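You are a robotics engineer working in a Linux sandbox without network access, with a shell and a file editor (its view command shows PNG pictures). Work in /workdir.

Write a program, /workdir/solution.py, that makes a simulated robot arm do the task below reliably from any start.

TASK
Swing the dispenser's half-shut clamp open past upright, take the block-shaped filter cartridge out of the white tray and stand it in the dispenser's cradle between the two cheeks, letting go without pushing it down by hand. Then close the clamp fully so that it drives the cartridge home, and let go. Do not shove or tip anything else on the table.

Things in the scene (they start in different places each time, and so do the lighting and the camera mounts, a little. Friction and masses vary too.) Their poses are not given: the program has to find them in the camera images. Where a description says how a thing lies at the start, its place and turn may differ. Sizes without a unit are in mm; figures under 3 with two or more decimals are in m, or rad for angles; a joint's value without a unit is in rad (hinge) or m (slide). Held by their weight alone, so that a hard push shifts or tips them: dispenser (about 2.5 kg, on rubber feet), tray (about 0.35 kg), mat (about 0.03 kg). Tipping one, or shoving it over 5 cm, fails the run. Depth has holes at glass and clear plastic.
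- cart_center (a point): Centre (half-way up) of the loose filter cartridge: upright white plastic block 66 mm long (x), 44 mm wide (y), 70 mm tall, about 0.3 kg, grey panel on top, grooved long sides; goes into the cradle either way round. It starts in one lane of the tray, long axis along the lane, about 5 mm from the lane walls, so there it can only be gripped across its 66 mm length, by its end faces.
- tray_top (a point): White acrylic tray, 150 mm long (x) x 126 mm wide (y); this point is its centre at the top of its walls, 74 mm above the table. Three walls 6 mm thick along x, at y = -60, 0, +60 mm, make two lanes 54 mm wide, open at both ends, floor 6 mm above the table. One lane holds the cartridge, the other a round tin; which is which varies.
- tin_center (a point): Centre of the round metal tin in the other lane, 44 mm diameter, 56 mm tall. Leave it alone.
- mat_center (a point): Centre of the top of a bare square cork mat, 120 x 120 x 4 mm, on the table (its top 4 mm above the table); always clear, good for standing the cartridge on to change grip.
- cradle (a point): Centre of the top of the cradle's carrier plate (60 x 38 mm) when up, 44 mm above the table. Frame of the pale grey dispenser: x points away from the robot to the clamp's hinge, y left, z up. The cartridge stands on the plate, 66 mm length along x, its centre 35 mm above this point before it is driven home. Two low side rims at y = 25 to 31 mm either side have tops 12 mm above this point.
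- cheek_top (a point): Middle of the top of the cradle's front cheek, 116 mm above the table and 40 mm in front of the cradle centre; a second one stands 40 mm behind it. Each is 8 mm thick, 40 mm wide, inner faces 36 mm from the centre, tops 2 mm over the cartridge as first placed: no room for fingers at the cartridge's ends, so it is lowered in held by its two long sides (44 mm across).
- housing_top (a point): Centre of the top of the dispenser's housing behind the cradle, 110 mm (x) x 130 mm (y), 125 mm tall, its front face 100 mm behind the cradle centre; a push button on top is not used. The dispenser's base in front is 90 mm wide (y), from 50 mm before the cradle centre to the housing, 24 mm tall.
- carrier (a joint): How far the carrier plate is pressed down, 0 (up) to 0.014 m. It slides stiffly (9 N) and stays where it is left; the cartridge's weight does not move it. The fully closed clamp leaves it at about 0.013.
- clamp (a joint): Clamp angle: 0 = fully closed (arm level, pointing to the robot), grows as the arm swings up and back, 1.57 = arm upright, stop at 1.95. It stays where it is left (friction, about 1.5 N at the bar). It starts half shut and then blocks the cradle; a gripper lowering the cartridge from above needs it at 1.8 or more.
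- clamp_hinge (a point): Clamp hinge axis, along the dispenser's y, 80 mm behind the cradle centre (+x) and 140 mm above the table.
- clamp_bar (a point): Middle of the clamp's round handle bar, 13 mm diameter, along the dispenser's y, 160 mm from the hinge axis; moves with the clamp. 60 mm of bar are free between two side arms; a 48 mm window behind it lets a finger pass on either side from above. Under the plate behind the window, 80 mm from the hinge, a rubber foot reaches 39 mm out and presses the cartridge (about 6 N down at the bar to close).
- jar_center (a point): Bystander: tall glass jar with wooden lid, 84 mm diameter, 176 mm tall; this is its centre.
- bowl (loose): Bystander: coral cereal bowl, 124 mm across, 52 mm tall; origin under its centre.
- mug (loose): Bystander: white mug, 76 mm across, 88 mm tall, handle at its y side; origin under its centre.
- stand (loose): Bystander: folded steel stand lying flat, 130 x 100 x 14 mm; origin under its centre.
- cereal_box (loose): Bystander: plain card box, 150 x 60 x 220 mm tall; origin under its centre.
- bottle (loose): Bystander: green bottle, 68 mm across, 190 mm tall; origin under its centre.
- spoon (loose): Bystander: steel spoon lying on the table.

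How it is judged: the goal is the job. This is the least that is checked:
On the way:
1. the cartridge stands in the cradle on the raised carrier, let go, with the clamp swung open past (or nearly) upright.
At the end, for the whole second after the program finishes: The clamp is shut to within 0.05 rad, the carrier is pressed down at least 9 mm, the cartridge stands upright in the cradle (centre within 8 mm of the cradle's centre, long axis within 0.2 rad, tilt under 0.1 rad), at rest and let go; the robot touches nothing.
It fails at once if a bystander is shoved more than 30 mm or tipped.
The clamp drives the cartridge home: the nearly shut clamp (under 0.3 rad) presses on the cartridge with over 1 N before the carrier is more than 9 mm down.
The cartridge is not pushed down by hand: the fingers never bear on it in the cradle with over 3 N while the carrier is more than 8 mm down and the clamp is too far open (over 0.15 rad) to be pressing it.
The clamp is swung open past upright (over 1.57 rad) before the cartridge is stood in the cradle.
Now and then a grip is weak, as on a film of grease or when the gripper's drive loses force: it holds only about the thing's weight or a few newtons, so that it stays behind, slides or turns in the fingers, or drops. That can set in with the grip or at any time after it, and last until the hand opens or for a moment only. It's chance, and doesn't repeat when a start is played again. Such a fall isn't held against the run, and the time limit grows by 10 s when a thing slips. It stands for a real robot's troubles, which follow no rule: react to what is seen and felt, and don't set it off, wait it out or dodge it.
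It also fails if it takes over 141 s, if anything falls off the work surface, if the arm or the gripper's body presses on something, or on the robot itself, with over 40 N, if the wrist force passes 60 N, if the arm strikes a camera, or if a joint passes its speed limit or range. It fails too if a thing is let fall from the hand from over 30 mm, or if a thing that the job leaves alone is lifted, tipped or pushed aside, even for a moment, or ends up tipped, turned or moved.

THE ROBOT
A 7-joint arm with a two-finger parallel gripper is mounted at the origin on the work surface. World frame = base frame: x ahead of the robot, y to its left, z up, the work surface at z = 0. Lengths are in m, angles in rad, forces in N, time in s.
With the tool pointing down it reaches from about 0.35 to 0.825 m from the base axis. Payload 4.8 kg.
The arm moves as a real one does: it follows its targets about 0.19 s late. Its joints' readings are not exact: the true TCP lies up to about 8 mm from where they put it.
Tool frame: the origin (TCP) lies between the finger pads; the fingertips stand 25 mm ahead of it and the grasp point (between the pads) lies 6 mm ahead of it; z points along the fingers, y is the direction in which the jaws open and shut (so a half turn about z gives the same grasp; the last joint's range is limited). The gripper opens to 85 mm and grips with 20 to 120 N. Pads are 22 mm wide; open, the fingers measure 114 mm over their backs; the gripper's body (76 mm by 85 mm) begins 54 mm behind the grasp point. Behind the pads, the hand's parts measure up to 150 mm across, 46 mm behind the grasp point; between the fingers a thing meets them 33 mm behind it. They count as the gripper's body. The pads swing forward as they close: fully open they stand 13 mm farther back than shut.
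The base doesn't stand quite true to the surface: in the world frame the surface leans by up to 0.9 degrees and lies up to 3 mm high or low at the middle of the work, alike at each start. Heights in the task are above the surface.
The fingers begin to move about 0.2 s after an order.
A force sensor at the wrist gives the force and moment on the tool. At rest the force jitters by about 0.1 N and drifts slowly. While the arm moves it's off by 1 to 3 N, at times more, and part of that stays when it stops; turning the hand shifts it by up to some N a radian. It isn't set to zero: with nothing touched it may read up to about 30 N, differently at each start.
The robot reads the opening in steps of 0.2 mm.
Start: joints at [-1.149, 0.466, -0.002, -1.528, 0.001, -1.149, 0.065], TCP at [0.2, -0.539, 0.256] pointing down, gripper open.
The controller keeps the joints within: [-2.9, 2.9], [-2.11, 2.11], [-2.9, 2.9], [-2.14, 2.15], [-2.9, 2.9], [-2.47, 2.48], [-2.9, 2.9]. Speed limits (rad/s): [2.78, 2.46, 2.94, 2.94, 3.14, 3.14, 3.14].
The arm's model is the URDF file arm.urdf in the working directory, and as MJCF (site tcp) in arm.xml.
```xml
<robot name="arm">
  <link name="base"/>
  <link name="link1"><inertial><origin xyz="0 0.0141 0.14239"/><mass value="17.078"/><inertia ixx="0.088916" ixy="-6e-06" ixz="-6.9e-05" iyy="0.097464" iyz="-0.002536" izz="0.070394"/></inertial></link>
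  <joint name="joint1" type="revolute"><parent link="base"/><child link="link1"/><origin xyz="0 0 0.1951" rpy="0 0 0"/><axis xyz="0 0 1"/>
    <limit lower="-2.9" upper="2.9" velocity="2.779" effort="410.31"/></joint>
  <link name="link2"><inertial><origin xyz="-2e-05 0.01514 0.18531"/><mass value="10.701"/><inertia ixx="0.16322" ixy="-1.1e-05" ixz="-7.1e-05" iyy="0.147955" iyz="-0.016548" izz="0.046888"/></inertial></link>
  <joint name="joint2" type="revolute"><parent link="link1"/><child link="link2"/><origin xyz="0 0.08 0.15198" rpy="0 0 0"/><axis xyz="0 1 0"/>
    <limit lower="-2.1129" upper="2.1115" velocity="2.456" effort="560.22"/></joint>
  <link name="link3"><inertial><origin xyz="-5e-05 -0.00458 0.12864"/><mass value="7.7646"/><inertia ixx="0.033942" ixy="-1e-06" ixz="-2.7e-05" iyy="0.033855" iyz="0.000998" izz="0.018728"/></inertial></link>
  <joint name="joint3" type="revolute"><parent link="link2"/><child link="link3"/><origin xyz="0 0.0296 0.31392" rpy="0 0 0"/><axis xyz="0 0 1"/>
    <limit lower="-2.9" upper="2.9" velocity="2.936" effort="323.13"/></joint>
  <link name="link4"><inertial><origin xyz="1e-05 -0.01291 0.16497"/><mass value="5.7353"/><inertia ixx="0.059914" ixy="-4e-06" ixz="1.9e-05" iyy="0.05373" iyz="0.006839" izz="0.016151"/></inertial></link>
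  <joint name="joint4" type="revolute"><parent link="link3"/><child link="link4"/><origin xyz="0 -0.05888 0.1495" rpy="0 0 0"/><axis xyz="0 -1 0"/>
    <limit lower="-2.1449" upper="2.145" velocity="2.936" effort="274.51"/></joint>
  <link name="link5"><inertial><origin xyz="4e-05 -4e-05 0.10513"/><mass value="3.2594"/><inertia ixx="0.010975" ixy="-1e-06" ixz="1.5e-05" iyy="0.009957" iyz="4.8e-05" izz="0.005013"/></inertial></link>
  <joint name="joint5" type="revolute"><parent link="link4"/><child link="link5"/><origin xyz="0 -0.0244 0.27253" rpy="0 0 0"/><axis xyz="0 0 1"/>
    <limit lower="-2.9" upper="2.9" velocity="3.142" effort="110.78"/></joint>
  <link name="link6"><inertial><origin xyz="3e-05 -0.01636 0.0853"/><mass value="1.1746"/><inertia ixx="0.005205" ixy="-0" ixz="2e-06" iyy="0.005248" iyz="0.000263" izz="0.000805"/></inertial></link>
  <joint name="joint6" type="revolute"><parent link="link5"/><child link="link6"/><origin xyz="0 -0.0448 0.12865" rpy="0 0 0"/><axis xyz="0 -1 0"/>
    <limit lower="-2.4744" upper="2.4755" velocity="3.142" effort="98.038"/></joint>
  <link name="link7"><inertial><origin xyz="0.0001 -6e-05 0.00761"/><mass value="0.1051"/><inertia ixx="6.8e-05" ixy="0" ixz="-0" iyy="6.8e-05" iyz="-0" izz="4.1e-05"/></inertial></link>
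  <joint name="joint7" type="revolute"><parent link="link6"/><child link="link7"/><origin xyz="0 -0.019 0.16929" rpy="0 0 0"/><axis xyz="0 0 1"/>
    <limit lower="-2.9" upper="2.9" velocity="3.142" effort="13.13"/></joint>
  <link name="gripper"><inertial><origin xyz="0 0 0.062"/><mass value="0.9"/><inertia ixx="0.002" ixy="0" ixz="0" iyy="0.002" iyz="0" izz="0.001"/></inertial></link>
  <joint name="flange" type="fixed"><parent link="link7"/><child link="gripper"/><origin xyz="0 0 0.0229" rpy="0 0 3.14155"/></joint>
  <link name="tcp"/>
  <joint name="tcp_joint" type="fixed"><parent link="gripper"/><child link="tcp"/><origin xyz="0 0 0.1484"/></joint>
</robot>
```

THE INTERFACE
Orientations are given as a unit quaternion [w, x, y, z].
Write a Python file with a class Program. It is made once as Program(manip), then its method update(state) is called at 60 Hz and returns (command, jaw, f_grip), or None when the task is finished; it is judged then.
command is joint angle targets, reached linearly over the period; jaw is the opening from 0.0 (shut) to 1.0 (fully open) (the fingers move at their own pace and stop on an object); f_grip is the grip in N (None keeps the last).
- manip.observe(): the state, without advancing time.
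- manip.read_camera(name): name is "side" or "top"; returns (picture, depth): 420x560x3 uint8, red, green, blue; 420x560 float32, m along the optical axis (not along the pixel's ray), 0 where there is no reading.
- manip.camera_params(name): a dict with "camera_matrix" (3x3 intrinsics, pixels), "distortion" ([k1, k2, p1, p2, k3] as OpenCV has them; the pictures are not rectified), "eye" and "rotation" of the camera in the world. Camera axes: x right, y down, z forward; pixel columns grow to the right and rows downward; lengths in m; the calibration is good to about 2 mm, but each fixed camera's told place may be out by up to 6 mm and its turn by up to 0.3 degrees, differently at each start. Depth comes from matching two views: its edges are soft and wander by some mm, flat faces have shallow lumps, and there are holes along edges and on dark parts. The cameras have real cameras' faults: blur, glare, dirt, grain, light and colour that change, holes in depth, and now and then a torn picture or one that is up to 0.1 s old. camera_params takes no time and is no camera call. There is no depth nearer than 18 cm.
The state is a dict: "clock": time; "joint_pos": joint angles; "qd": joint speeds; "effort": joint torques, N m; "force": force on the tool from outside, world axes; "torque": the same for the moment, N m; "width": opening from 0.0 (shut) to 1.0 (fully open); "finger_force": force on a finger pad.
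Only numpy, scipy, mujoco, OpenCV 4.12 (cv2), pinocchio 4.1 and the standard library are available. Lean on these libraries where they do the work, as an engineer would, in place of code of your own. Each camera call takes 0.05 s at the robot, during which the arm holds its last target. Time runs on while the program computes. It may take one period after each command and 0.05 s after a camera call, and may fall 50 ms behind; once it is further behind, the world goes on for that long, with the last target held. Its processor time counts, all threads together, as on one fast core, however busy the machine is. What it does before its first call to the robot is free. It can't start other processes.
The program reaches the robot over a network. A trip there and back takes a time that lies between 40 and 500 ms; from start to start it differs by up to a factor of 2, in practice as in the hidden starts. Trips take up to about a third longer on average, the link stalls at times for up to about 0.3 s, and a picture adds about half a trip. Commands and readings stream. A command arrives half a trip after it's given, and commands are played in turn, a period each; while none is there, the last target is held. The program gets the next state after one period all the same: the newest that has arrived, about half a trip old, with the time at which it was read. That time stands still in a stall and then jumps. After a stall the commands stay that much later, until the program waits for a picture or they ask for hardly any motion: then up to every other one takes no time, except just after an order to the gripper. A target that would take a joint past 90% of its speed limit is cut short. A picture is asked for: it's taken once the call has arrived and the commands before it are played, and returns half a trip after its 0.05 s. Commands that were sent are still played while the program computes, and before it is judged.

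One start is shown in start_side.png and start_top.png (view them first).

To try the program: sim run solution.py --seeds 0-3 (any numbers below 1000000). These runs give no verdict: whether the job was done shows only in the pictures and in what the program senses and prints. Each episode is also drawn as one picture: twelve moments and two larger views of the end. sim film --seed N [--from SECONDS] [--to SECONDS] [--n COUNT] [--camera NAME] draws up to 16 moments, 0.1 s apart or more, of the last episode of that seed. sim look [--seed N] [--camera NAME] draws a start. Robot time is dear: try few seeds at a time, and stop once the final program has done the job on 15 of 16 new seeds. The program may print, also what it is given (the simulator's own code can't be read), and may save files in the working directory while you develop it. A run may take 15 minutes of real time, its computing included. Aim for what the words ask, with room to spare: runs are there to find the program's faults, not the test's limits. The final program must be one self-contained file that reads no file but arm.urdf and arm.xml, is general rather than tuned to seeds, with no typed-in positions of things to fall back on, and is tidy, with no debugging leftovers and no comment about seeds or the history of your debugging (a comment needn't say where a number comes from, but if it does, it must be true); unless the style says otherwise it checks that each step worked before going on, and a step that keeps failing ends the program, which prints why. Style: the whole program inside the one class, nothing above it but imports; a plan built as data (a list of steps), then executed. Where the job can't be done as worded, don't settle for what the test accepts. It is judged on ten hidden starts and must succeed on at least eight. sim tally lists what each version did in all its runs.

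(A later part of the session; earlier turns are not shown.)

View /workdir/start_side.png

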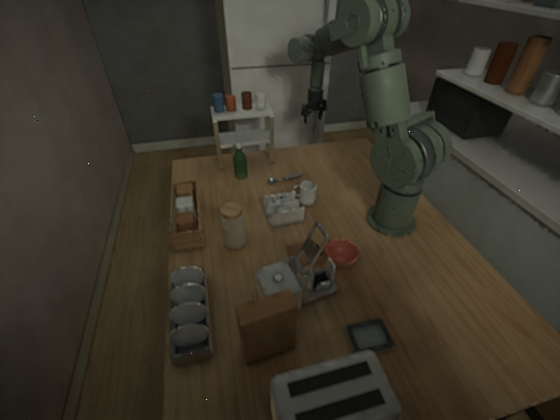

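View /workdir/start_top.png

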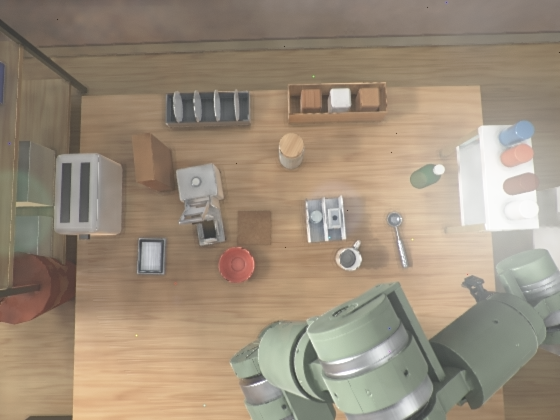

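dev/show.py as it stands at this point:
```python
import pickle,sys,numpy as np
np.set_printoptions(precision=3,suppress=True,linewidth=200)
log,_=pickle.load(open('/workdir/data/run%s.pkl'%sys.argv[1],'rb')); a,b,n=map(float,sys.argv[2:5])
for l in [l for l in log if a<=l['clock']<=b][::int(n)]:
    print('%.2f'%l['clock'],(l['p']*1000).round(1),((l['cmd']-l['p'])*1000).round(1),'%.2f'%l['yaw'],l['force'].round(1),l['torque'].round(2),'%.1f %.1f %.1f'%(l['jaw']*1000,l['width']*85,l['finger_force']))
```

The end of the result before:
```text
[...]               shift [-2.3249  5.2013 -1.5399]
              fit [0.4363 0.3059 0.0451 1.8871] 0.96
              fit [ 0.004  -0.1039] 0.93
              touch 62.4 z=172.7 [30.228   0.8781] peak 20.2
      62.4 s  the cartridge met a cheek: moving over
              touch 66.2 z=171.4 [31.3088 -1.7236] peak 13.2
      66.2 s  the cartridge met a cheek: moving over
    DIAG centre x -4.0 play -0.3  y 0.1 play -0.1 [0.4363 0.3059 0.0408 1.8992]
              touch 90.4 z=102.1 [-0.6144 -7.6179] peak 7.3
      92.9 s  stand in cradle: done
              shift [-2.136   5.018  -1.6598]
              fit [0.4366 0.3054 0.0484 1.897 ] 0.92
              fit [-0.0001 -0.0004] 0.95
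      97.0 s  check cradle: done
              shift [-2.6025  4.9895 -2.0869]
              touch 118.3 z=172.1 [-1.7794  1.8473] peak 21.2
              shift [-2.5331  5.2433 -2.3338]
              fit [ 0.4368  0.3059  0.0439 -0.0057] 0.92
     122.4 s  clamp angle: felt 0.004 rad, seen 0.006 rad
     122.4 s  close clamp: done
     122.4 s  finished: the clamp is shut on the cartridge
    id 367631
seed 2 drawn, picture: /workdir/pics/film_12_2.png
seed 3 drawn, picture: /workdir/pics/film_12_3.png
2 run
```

```bash
cd /workdir; python dev/show.py 354593 56.5 84 14 | cut -c1-120
```

View /workdir/pics/film_12_3.png

```text
56.51 [ 434.1 -307.5  170.7] [-0.1 -0.1 -1.5] -0.19 [ -0.5  -2.7 -17.8] [ 0.22 -0.06  0.01] 0.0 43.6 25.9
56.74 [ 434.1 -307.5  170. ] [-0.1 -0.1 -1.5] -0.19 [ -0.5  -2.9 -17.8] [ 0.23 -0.05 -0.01] 0.0 43.6 25.9
56.98 [ 434.1 -307.5  169.3] [-0.1 -0.1 -1.5] -0.19 [ -0.3  -3.  -17.7] [ 0.24 -0.06  0.01] 0.0 43.6 25.9
57.21 [ 434.1 -307.6  168.8] [-0.1 -0.1  2.3] -0.19 [ -2.3  -2.1 -10.6] [0.36 0.12 0.02] 0.0 43.6 26.5
57.44 [ 434.2 -307.6  168.5] [-0.2 -0.   1.9] -0.19 [-4.1 -1.5 -3.1] [0.47 0.3  0.04] 0.0 43.6 27.3
57.67 [ 434.2 -307.6  168.5] [-0.2 -0.   1.2] -0.19 [-4.  -1.5 -3.2] [0.47 0.3  0.03] 0.0 43.6 27.3
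57.91 [ 434.2 -307.6  168.5] [-0.9  0.1  1.5] -0.19 [-4.1 -1.3 -3.3] [0.47 0.3  0.01] 0.0 43.6 27.3
58.14 [ 434.2 -307.6  168.5] [-3.1  0.5  2.7] -0.19 [-4.  -1.2 -3.3] [0.47 0.3  0.01] 0.0 43.6 27.3
58.38 [ 434.2 -307.6  168.5] [-3.1  0.6  2.7] -0.19 [-4.1 -1.4 -3.3] [0.48 0.3  0.01] 0.0 43.6 27.3
58.61 [ 431.7 -306.   167. ] [-0.7 -1.   4.1] -0.19 [ -0.5  -2.5 -17.9] [ 0.27 -0.03 -0.01] 0.0 43.6 26.8
58.84 [ 432.2 -306.3  169.9] [-1.1 -0.8  1.2] -0.19 [ -0.5  -2.5 -17.8] [ 0.24 -0.08  0.01] 0.0 43.6 26.8
59.07 [ 432.  -306.3  171.2] [-0.9 -0.8 -0.1] -0.19 [ -0.5  -2.7 -17.9] [ 0.24 -0.07 -0.01] 0.0 43.6 26.8
59.31 [ 431.1 -306.9  171.2] [-0.  -0.1 -0.1] -0.19 [ -0.5  -2.7 -17.5] [ 0.24 -0.06  0.01] 0.0 43.6 26.8
59.54 [ 430.9 -307.   171.2] [ 0.1 -0.1 -0.8] -0.19 [ -0.4  -2.9 -17.7] [ 0.23 -0.06  0.02] 0.0 43.6 26.8
59.77 [ 430.9 -307.   171.2] [ 0.2 -0.1 -1.5] -0.19 [ -0.4  -2.8 -17.8] [ 0.24 -0.07  0.01] 0.0 43.6 26.8
60.01 [ 430.9 -307.   171.2] [ 0.2 -0.1 -2.2] -0.19 [ -0.4  -2.9 -17.7] [ 0.23 -0.05  0.01] 0.0 43.6 26.8
60.24 [ 430.9 -307.   171.2] [ 0.2 -0.1 -2.7] -0.19 [ -0.5  -2.9 -17.7] [ 0.23 -0.07 -0.  ] 0.0 43.6 26.8
60.48 [ 431.3 -307.2  171.2] [-0.2  0.2 -2.7] -0.19 [ -0.4  -2.9 -17.8] [ 0.24 -0.07 -0.01] 0.0 43.6 26.8
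60.71 [ 431.2 -307.2  169.5] [-0.1  0.1 -1.5] -0.19 [ -0.6  -2.7 -17.7] [ 0.23 -0.05  0.01] 0.0 43.6 26.8
60.94 [ 430.7 -306.9  168.2] [ 0.3 -0.2 -1. ] -0.19 [ -0.5  -3.  -17.8] [ 0.23 -0.06 -0.  ] 0.0 43.6 26.8
61.17 [ 431.1 -307.1  168.2] [-0.   0.  -1.7] -0.19 [ -0.4  -3.1 -18. ] [ 0.24 -0.05  0.  ] 0.0 43.6 26.8
61.41 [ 431.4 -307.3  167.7] [-0.3  0.2 -1.9] -0.19 [ -0.4  -3.1 -17.7] [ 0.24 -0.05  0.01] 0.0 43.6 26.8
61.64 [ 430.7 -306.8  166.3] [ 0.4 -0.2 -2. ] -0.19 [ -0.4  -3.1 -17.9] [ 0.24 -0.04  0.01] 0.0 43.6 26.8
61.88 [ 431. -307.  166.] [ 0.1 -0.  -4.3] -0.19 [ -0.5  -2.8 -17.6] [ 0.25 -0.06  0.01] 0.0 43.6 26.8
62.11 [ 431.4 -307.3  164.9] [-0.4  0.3 -6.4] -0.19 [ -0.2  -3.  -17.7] [ 0.22 -0.09  0.01] 0.0 43.6 26.8
62.34 [ 430.9 -307.   162. ] [ 0.2 -0.1 -6.9] -0.19 [ -0.4  -2.9 -17.8] [ 0.23 -0.07  0.01] 0.0 43.6 26.8
62.58 [ 431.  -307.   158.9] [ 0. -0. -7.] -0.19 [ -0.6  -2.9 -17.4] [ 0.23 -0.06  0.01] 0.0 43.6 26.8
62.81 [ 431.  -307.1  155.7] [ 0.  -0.  -7.1] -0.19 [ -0.4  -2.9 -17.9] [ 0.23 -0.06  0.01] 0.0 43.6 26.8
63.04 [ 431.  -307.1  152.5] [ 0.   0.  -7.1] -0.19 [ -0.2  -2.5 -17.6] [ 0.22 -0.06 -0.  ] 0.0 43.6 26.8
63.27 [ 431.  -307.1  149.2] [ 0.   0.  -7.1] -0.19 [ -0.8  -2.8 -17.6] [ 0.21 -0.06  0.01] 0.0 43.6 26.8
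63.51 [ 431.  -307.1  146. ] [-0.   0.  -7.1] -0.19 [ -0.1  -3.2 -17.6] [ 0.23 -0.06  0.01] 0.0 43.6 26.8
63.74 [ 431.  -307.1  142.7] [-0.   0.  -7.1] -0.19 [ -0.3  -2.9 -17.8] [ 0.23 -0.06 -0.  ] 0.0 43.6 26.8
63.98 [ 431.  -307.1  139.4] [-0.   0.  -7.1] -0.19 [ -0.6  -2.7 -17.5] [ 0.23 -0.08 -0.01] 0.0 43.6 26.8
64.21 [ 431.  -307.1  136.2] [-0.   0.  -7.1] -0.19 [ -0.7  -2.8 -17.8] [ 0.23 -0.07 -0.01] 0.0 43.6 26.8
64.44 [ 431.1 -307.1  132.9] [-0.   0.  -7.1] -0.19 [ -0.4  -3.  -17.6] [ 0.24 -0.06 -0.01] 0.0 43.6 26.8
64.67 [ 431.1 -307.   129.6] [-0.  -0.  -7.1] -0.19 [ -0.4  -2.9 -17.7] [ 0.26 -0.07 -0.01] 0.0 43.6 26.8
64.91 [ 431.1 -307.1  126.4] [-0.  -0.  -7.1] -0.19 [ -0.4  -3.  -17.6] [ 0.27 -0.06  0.01] 0.0 43.6 26.8
65.14 [ 431.1 -307.   123.1] [-0.  -0.  -7.1] -0.19 [ -0.5  -2.9 -17.9] [ 0.23 -0.08  0.01] 0.0 43.6 26.8
65.38 [ 431.1 -307.   119.8] [-0.  -0.  -6.9] -0.19 [ -1.   -3.1 -17.7] [ 0.24 -0.07 -0.01] 0.0 43.6 26.8
65.61 [ 431.1 -307.   116.6] [-0.  -0.  -3.6] -0.19 [ -0.5  -3.  -17.7] [ 0.22 -0.07  0.01] 0.0 43.6 26.8
65.84 [ 431.  -307.   113.4] [ 0.1 -0.1 -1.4] -0.19 [ -0.4  -2.9 -18. ] [ 0.23 -0.07  0.02] 0.0 43.6 26.8
66.08 [ 431.  -307.   112.7] [ 0.1 -0.1 -1.6] -0.19 [ -0.4  -2.8 -18. ] [ 0.23 -0.08  0.02] 0.0 43.6 26.8
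66.31 [ 431.2 -307.6  112.7] [-0.2  0.6 -2.5] -0.19 [ -0.3  -2.7 -17.8] [ 0.24 -0.07 -0.  ] 0.0 43.6 26.8
66.54 [ 430.8 -307.4  111.4] [ 0.2  0.3 -2.1] -0.19 [ -0.5  -2.7 -17.9] [ 0.23 -0.06 -0.01] 0.0 43.6 26.8
66.78 [ 430.5 -307.2  110.1] [ 0.5  0.1 -1.7] -0.19 [ -0.5  -2.7 -17.8] [ 0.22 -0.07  0.01] 0.0 43.6 26.8
67.01 [ 430.9 -307.4  109.5] [ 0.2  0.4 -2.1] -0.19 [ -0.5  -2.6 -17.8] [ 0.22 -0.08 -0.01] 0.0 43.6 26.8
67.24 [ 431.1 -307.6  108.7] [-0.1  0.5 -2.2] -0.19 [ -0.4  -2.8 -17.8] [ 0.24 -0.06 -0.01] 0.0 43.6 26.8
67.47 [ 430.5 -307.1  107.4] [ 0.6  0.1 -1.8] -0.19 [ -0.9  -2.8 -18.1] [ 0.23 -0.05  0.  ] 0.0 43.6 26.8
67.71 [ 430.7 -307.3  106.6] [ 0.4  0.2 -2. ] -0.19 [ -0.5  -3.  -17.8] [ 0.23 -0.07  0.01] 0.0 43.6 26.8
67.94 [ 430.9 -307.4  105.8] [ 0.1  0.4 -2.1] -0.19 [ -0.4  -2.8 -17.7] [ 0.23 -0.05 -0.  ] 0.0 43.6 26.8
68.17 [ 431.2 -307.6  105. ] [-0.2  0.6 -2. ] -0.19 [ -0.4  -2.9 -17.6] [ 0.22 -0.07  0.  ] 0.0 43.6 26.8
68.41 [ 430.5 -307.1  103.6] [ 0.6  0.1 -0.6] -0.19 [ -0.3  -2.8 -17.9] [ 0.24 -0.06  0.01] 0.0 43.6 26.8
68.64 [ 430.6 -307.2  103. ] [0.8 0.1 0. ] -0.19 [ -0.3  -2.8 -17.8] [ 0.24 -0.07 -0.01] 0.0 43.6 26.8
68.88 [ 430.7 -307.3  102.9] [1.2 0.  0.1] -0.19 [ -0.3  -2.9 -17.7] [ 0.24 -0.05  0.  ] 0.0 43.6 26.8
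69.11 [ 430.7 -307.3  102.9] [ 1.7 -0.   0.1] -0.19 [ -0.4  -2.8 -17.6] [ 0.23 -0.06  0.03] 0.0 43.6 26.8
69.34 [ 430.9 -306.6  102.5] [ 1.9 -0.8  0.5] -0.19 [ -0.6  -3.  -17.6] [ 0.24 -0.07  0.01] 0.0 43.6 26.8
69.58 [ 430.8 -306.3  101.8] [ 2.5 -1.2  1.2] -0.19 [ -0.7  -2.9 -17.7] [ 0.22 -0.06 -0.  ] 0.0 43.6 26.8
69.81 [ 431.1 -306.4  101.9] [ 2.6 -1.2  1.1] -0.19 [ -0.8  -2.8 -17.5] [ 0.25 -0.04  0.02] 0.0 43.6 26.8
70.04 [ 432.6 -307.2  102.5] [-2.2  0.3  0.5] -0.19 [ -6.5   0.  -13.7] [ 0.78  1.1  -0.03] 0.0 43.6 27.2
70.28 [ 432.7 -307.2  102.5] [-2.3  0.3  0.5] -0.19 [ -8.9   0.1 -12.1] [ 0.75  1.6  -0.11] 0.0 43.6 27.3
70.51 [ 432.8 -307.2  102.5] [-2.3  0.3  0.5] -0.19 [ -9.1  -0.3 -12.5] [ 0.67  1.63 -0.12] 0.0 43.6 27.4
70.74 [ 432.8 -307.2  102.5] [-2.3  0.3  0.5] -0.19 [ -9.   -0.4 -12.5] [ 0.67  1.63 -0.11] 0.0 43.6 27.4
70.97 [ 432.8 -307.2  102.5] [-2.3  0.3  0.5] -0.19 [ -9.1  -0.2 -12.6] [ 0.68  1.64 -0.11] 0.0 43.6 27.4
71.21 [ 432.8 -307.2  102.5] [-2.3  0.3  0.5] -0.19 [ -9.1  -0.3 -12.6] [ 0.68  1.63 -0.12] 0.0 43.6 27.4
71.44 [ 432.8 -307.2  102.5] [-2.3  0.3  0.5] -0.19 [ -9.   -0.2 -12.7] [ 0.7   1.64 -0.13] 0.0 43.6 27.4
71.67 [ 432.8 -307.2  102.5] [-2.3  0.3  0.5] -0.19 [ -9.1  -0.2 -12.6] [ 0.65  1.62 -0.09] 0.0 43.6 27.4
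71.91 [ 432.8 -307.2  102.5] [-2.7  0.4  0.5] -0.19 [ -9.1  -0.4 -12.6] [ 0.66  1.63 -0.12] 0.0 43.6 27.4
72.14 [ 432.8 -307.2  102.5] [-3.1  0.4  0.5] -0.19 [ -9.   -0.3 -12.6] [ 0.69  1.63 -0.13] 0.0 43.6 27.4
72.38 [ 432.8 -307.2  102.5] [-3.6  0.5  0.5] -0.19 [ -9.1  -0.3 -12.5] [ 0.67  1.62 -0.1 ] 0.0 43.6 27.4
72.61 [ 432.8 -307.2  102.5] [-4.   0.6  0.5] -0.19 [ -9.   -0.3 -12.4] [ 0.67  1.64 -0.13] 0.0 43.6 27.4
72.84 [ 432.8 -307.2  102.5] [-4.5  0.7  0.5] -0.19 [ -9.1  -0.4 -12.5] [ 0.68  1.64 -0.11] 0.0 43.6 27.4
73.08 [ 432.4 -306.9  102.2] [-2.   0.   0.8] -0.19 [ -0.6  -2.7 -17.7] [ 0.26 -0.04  0.01] 0.0 43.6 26.8
73.31 [ 429.8 -305.3  101.9] [ 2.7 -2.1  1.1] -0.19 [ -0.8  -2.7 -18. ] [ 0.23 -0.05 -0.01] 0.0 43.6 26.8
73.53 [ 429.4 -305.8  103.4] [ 3.1 -1.5 -0.4] -0.19 [ -0.6  -3.  -17.7] [ 0.22 -0.06  0.01] 0.0 43.6 26.8
73.78 [ 430.4 -306.4  103.8] [ 2.1 -0.9 -0.8] -0.19 [ -0.5  -3.1 -17.7] [ 0.25 -0.05 -0.01] 0.0 43.6 26.8
74.01 [ 432.3 -307.7  103.4] [ 0.2  0.3 -0.4] -0.19 [ -1.7  -2.6 -16.5] [ 0.25  0.2  -0.02] 0.0 43.6 26.9
74.24 [ 432.3 -307.6  102.7] [0.3 0.4 0.3] -0.19 [ -0.4  -2.7 -17.4] [ 0.24 -0.05 -0.01] 0.0 43.6 26.9
74.47 [ 432.3 -307.6  102.8] [0.4 0.9 0.2] -0.19 [ -0.4  -2.8 -17.4] [ 0.23 -0.07 -0.  ] 0.0 43.6 26.9
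74.71 [ 432.3 -307.6  102.8] [0.5 1.3 0.2] -0.19 [ -0.5  -2.9 -17.3] [ 0.24 -0.07 -0.01] 0.0 43.6 26.9
74.94 [ 432.3 -307.6  102.8] [0.6 1.8 0.2] -0.19 [ -0.5  -2.8 -17.4] [ 0.23 -0.06  0.  ] 0.0 43.6 26.9
75.17 [ 432.3 -307.6  102.8] [0.7 2.2 0.2] -0.19 [ -0.6  -3.1 -17.6] [ 0.2  -0.04  0.  ] 0.0 43.6 26.9
75.41 [ 432.9 -306.7  102.8] [-0.5 -1.4  0.2] -0.19 [ -8.3  -5.3 -17.1] [-0.31  1.61 -0.25] 0.0 43.6 27.0
75.64 [ 433.  -306.4  102.8] [-0.7 -2.2  0.2] -0.19 [-11.6  -6.3 -16.8] [-0.51  2.25 -0.34] 0.0 43.6 27.1
75.87 [ 433.  -306.2  102.8] [-0.7 -2.4  0.2] -0.19 [ -7.2  -4.9 -18.4] [-0.18  1.39 -0.21] 0.0 43.6 27.0
76.11 [ 432.9 -306.2  102.8] [-0.7 -2.4  0.2] -0.19 [ -8.1  -5.9 -17.9] [-0.34  1.54 -0.24] 0.0 43.6 27.0
76.34 [ 432.9 -306.2  102.8] [-0.7 -2.4  0.2] -0.19 [ -8.1  -5.9 -17.9] [-0.37  1.56 -0.27] 0.0 43.6 27.0
76.58 [ 432.9 -306.2  102.8] [-0.7 -2.4  0.2] -0.19 [ -8.2  -6.  -17.8] [-0.36  1.58 -0.26] 0.0 43.6 27.0
76.81 [ 432.9 -306.2  102.8] [-0.6 -2.4  0.2] -0.19 [ -8.2  -5.9 -17.8] [-0.38  1.58 -0.25] 0.0 43.6 27.0
77.04 [ 432.9 -306.2  102.8] [-0.7 -2.4  0.2] -0.19 [ -8.   -6.  -17.9] [-0.38  1.56 -0.26] 0.0 43.6 27.0
77.28 [ 432.9 -306.2  102.8] [-0.7 -2.7  0.2] -0.19 [ -8.1  -6.  -17.8] [-0.37  1.58 -0.27] 0.0 43.6 27.0
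77.51 [ 432.9 -306.2  102.8] [-0.8 -3.1  0.2] -0.19 [ -8.   -6.  -17.9] [-0.37  1.59 -0.25] 0.0 43.6 27.0
77.74 [ 432.9 -306.2  102.8] [-0.9 -3.6  0.2] -0.19 [ -8.1  -5.9 -17.9] [-0.39  1.58 -0.25] 0.0 43.6 27.0
77.97 [ 432.7 -306.3  102.8] [ 0.  -0.2  0.2] -0.19 [ -2.1  -1.4 -18.2] [ 0.54  0.3  -0.  ] 0.0 43.6 26.9
78.21 [ 432.3 -308.9  103.5] [ 0.4  2.3 -0.5] -0.19 [ -4.2  -0.1 -18.3] [ 0.92  0.79 -0.  ] 0.0 43.6 26.9
78.44 [ 432.3 -309.   103.5] [ 0.4  2.4 -0.5] -0.19 [ -3.4  -0.4 -18.1] [0.82 0.62 0.03] 0.0 43.6 26.9
78.67 [ 432.5 -308.7  103.5] [ 0.2  2.1 -0.5] -0.19 [ -7.8  -5.2 -17.3] [-0.27  1.55 -0.23] 0.0 43.6 27.1
78.91 [ 432.6 -308.4  103.5] [ 0.1  1.9 -0.5] -0.19 [-11.   -6.1 -17.1] [-0.48  2.2  -0.32] 0.0 43.6 27.2
79.14 [ 432.6 -308.4  103.5] [ 0.1  1.9 -0.5] -0.19 [-10.9  -6.2 -17.1] [-0.46  2.21 -0.31] 0.0 43.6 27.2
79.38 [ 432.6 -308.4  103.5] [ 0.1  1.9 -0.5] -0.19 [-10.9  -6.  -17. ] [-0.5   2.19 -0.31] 0.0 43.6 27.2
79.61 [ 432.6 -308.4  103.5] [ 0.1  1.9 -0.5] -0.19 [-10.9  -6.1 -17.1] [-0.49  2.2  -0.33] 0.0 43.6 27.2
79.84 [ 432.6 -308.4  103.5] [ 0.1  1.9 -0.8] -0.19 [-10.9  -6.2 -17.1] [-0.48  2.2  -0.3 ] 0.0 43.6 27.2
80.08 [ 432.6 -308.4  103.5] [ 0.1  1.9 -1.7] -0.19 [-11.   -6.1 -17.1] [-0.49  2.2  -0.31] 0.0 43.6 27.2
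80.31 [ 432.6 -308.4  103.5] [ 0.1  1.9 -2.5] -0.19 [-10.8  -6.2 -17.2] [-0.47  2.21 -0.32] 0.0 43.6 27.2
80.54 [ 432.6 -308.4  103.5] [ 0.1  1.9 -2.5] -0.19 [-10.8  -6.  -17.1] [-0.49  2.19 -0.31] 0.0 43.6 27.2
80.78 [ 432.6 -308.3  103.3] [0.1 1.8 2.1] -0.19 [ -9.9  -3.5 -13.3] [ 0.04  1.84 -0.23] 0.0 43.6 27.6
81.01 [ 432.6 -308.3  103. ] [0.1 1.8 2.2] -0.19 [ -9.5  -1.1 -12. ] [ 0.46  1.77 -0.14] 0.0 43.6 27.7
81.24 [ 432.6 -308.3  103. ] [0.1 1.8 0.9] -0.19 [ -9.6  -1.3 -12. ] [ 0.46  1.76 -0.14] 0.0 43.6 27.7
81.47 [ 432.6 -308.3  103. ] [0.1 1.8 0.9] -0.19 [ -9.6  -1.2 -12. ] [ 0.46  1.75 -0.15] 0.0 43.6 27.7
81.71 [ 432.6 -308.3  103. ] [0.1 1.8 0.9] -0.19 [ -9.5  -1.2 -12.1] [ 0.47  1.74 -0.14] 0.0 43.6 27.7
81.94 [ 432.6 -308.3  103. ] [0.1 1.8 0.9] -0.19 [ -9.5  -1.3 -12. ] [ 0.46  1.76 -0.15] 0.0 43.6 27.7
82.17 [ 432.6 -308.3  103. ] [0.1 1.8 0.9] -0.19 [ -9.5  -1.2 -12. ] [ 0.47  1.75 -0.15] 0.0 43.6 27.7
82.41 [ 432.6 -308.3  103. ] [0.1 1.8 0.9] -0.19 [ -9.5  -1.2 -11.9] [ 0.47  1.77 -0.14] 0.0 43.6 27.7
82.64 [ 432.6 -308.3  103. ] [0.1 1.8 0.9] -0.19 [ -9.6  -1.3 -12.1] [ 0.46  1.76 -0.14] 0.0 43.6 27.7
82.88 [ 432.6 -308.3  103. ] [0.1 1.8 0.9] -0.19 [ -9.5  -1.3 -12. ] [ 0.45  1.76 -0.15] 0.0 43.6 27.7
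83.11 [ 432.6 -308.3  103. ] [0.1 1.8 0.9] -0.19 [ -9.4  -1.3 -12. ] [ 0.48  1.77 -0.14] 0.0 43.6 27.7
83.34 [ 432.6 -308.3  103. ] [0.1 1.8 0.9] -0.19 [ -9.6  -1.2 -12.1] [ 0.47  1.77 -0.15] 68.0 43.6 27.7
83.58 [ 432.6 -308.3  103. ] [0.1 1.8 0.9] -0.19 [ -9.6  -1.2 -12. ] [ 0.46  1.77 -0.13] 68.0 43.6 27.7
83.81 [ 433.1 -307.9  103. ] [-0.4  1.3  0.9] -0.19 [ -0.7  -2.7 -14.6] [ 0.24 -0.05 -0.  ] 68.0 65.0 0.0
```

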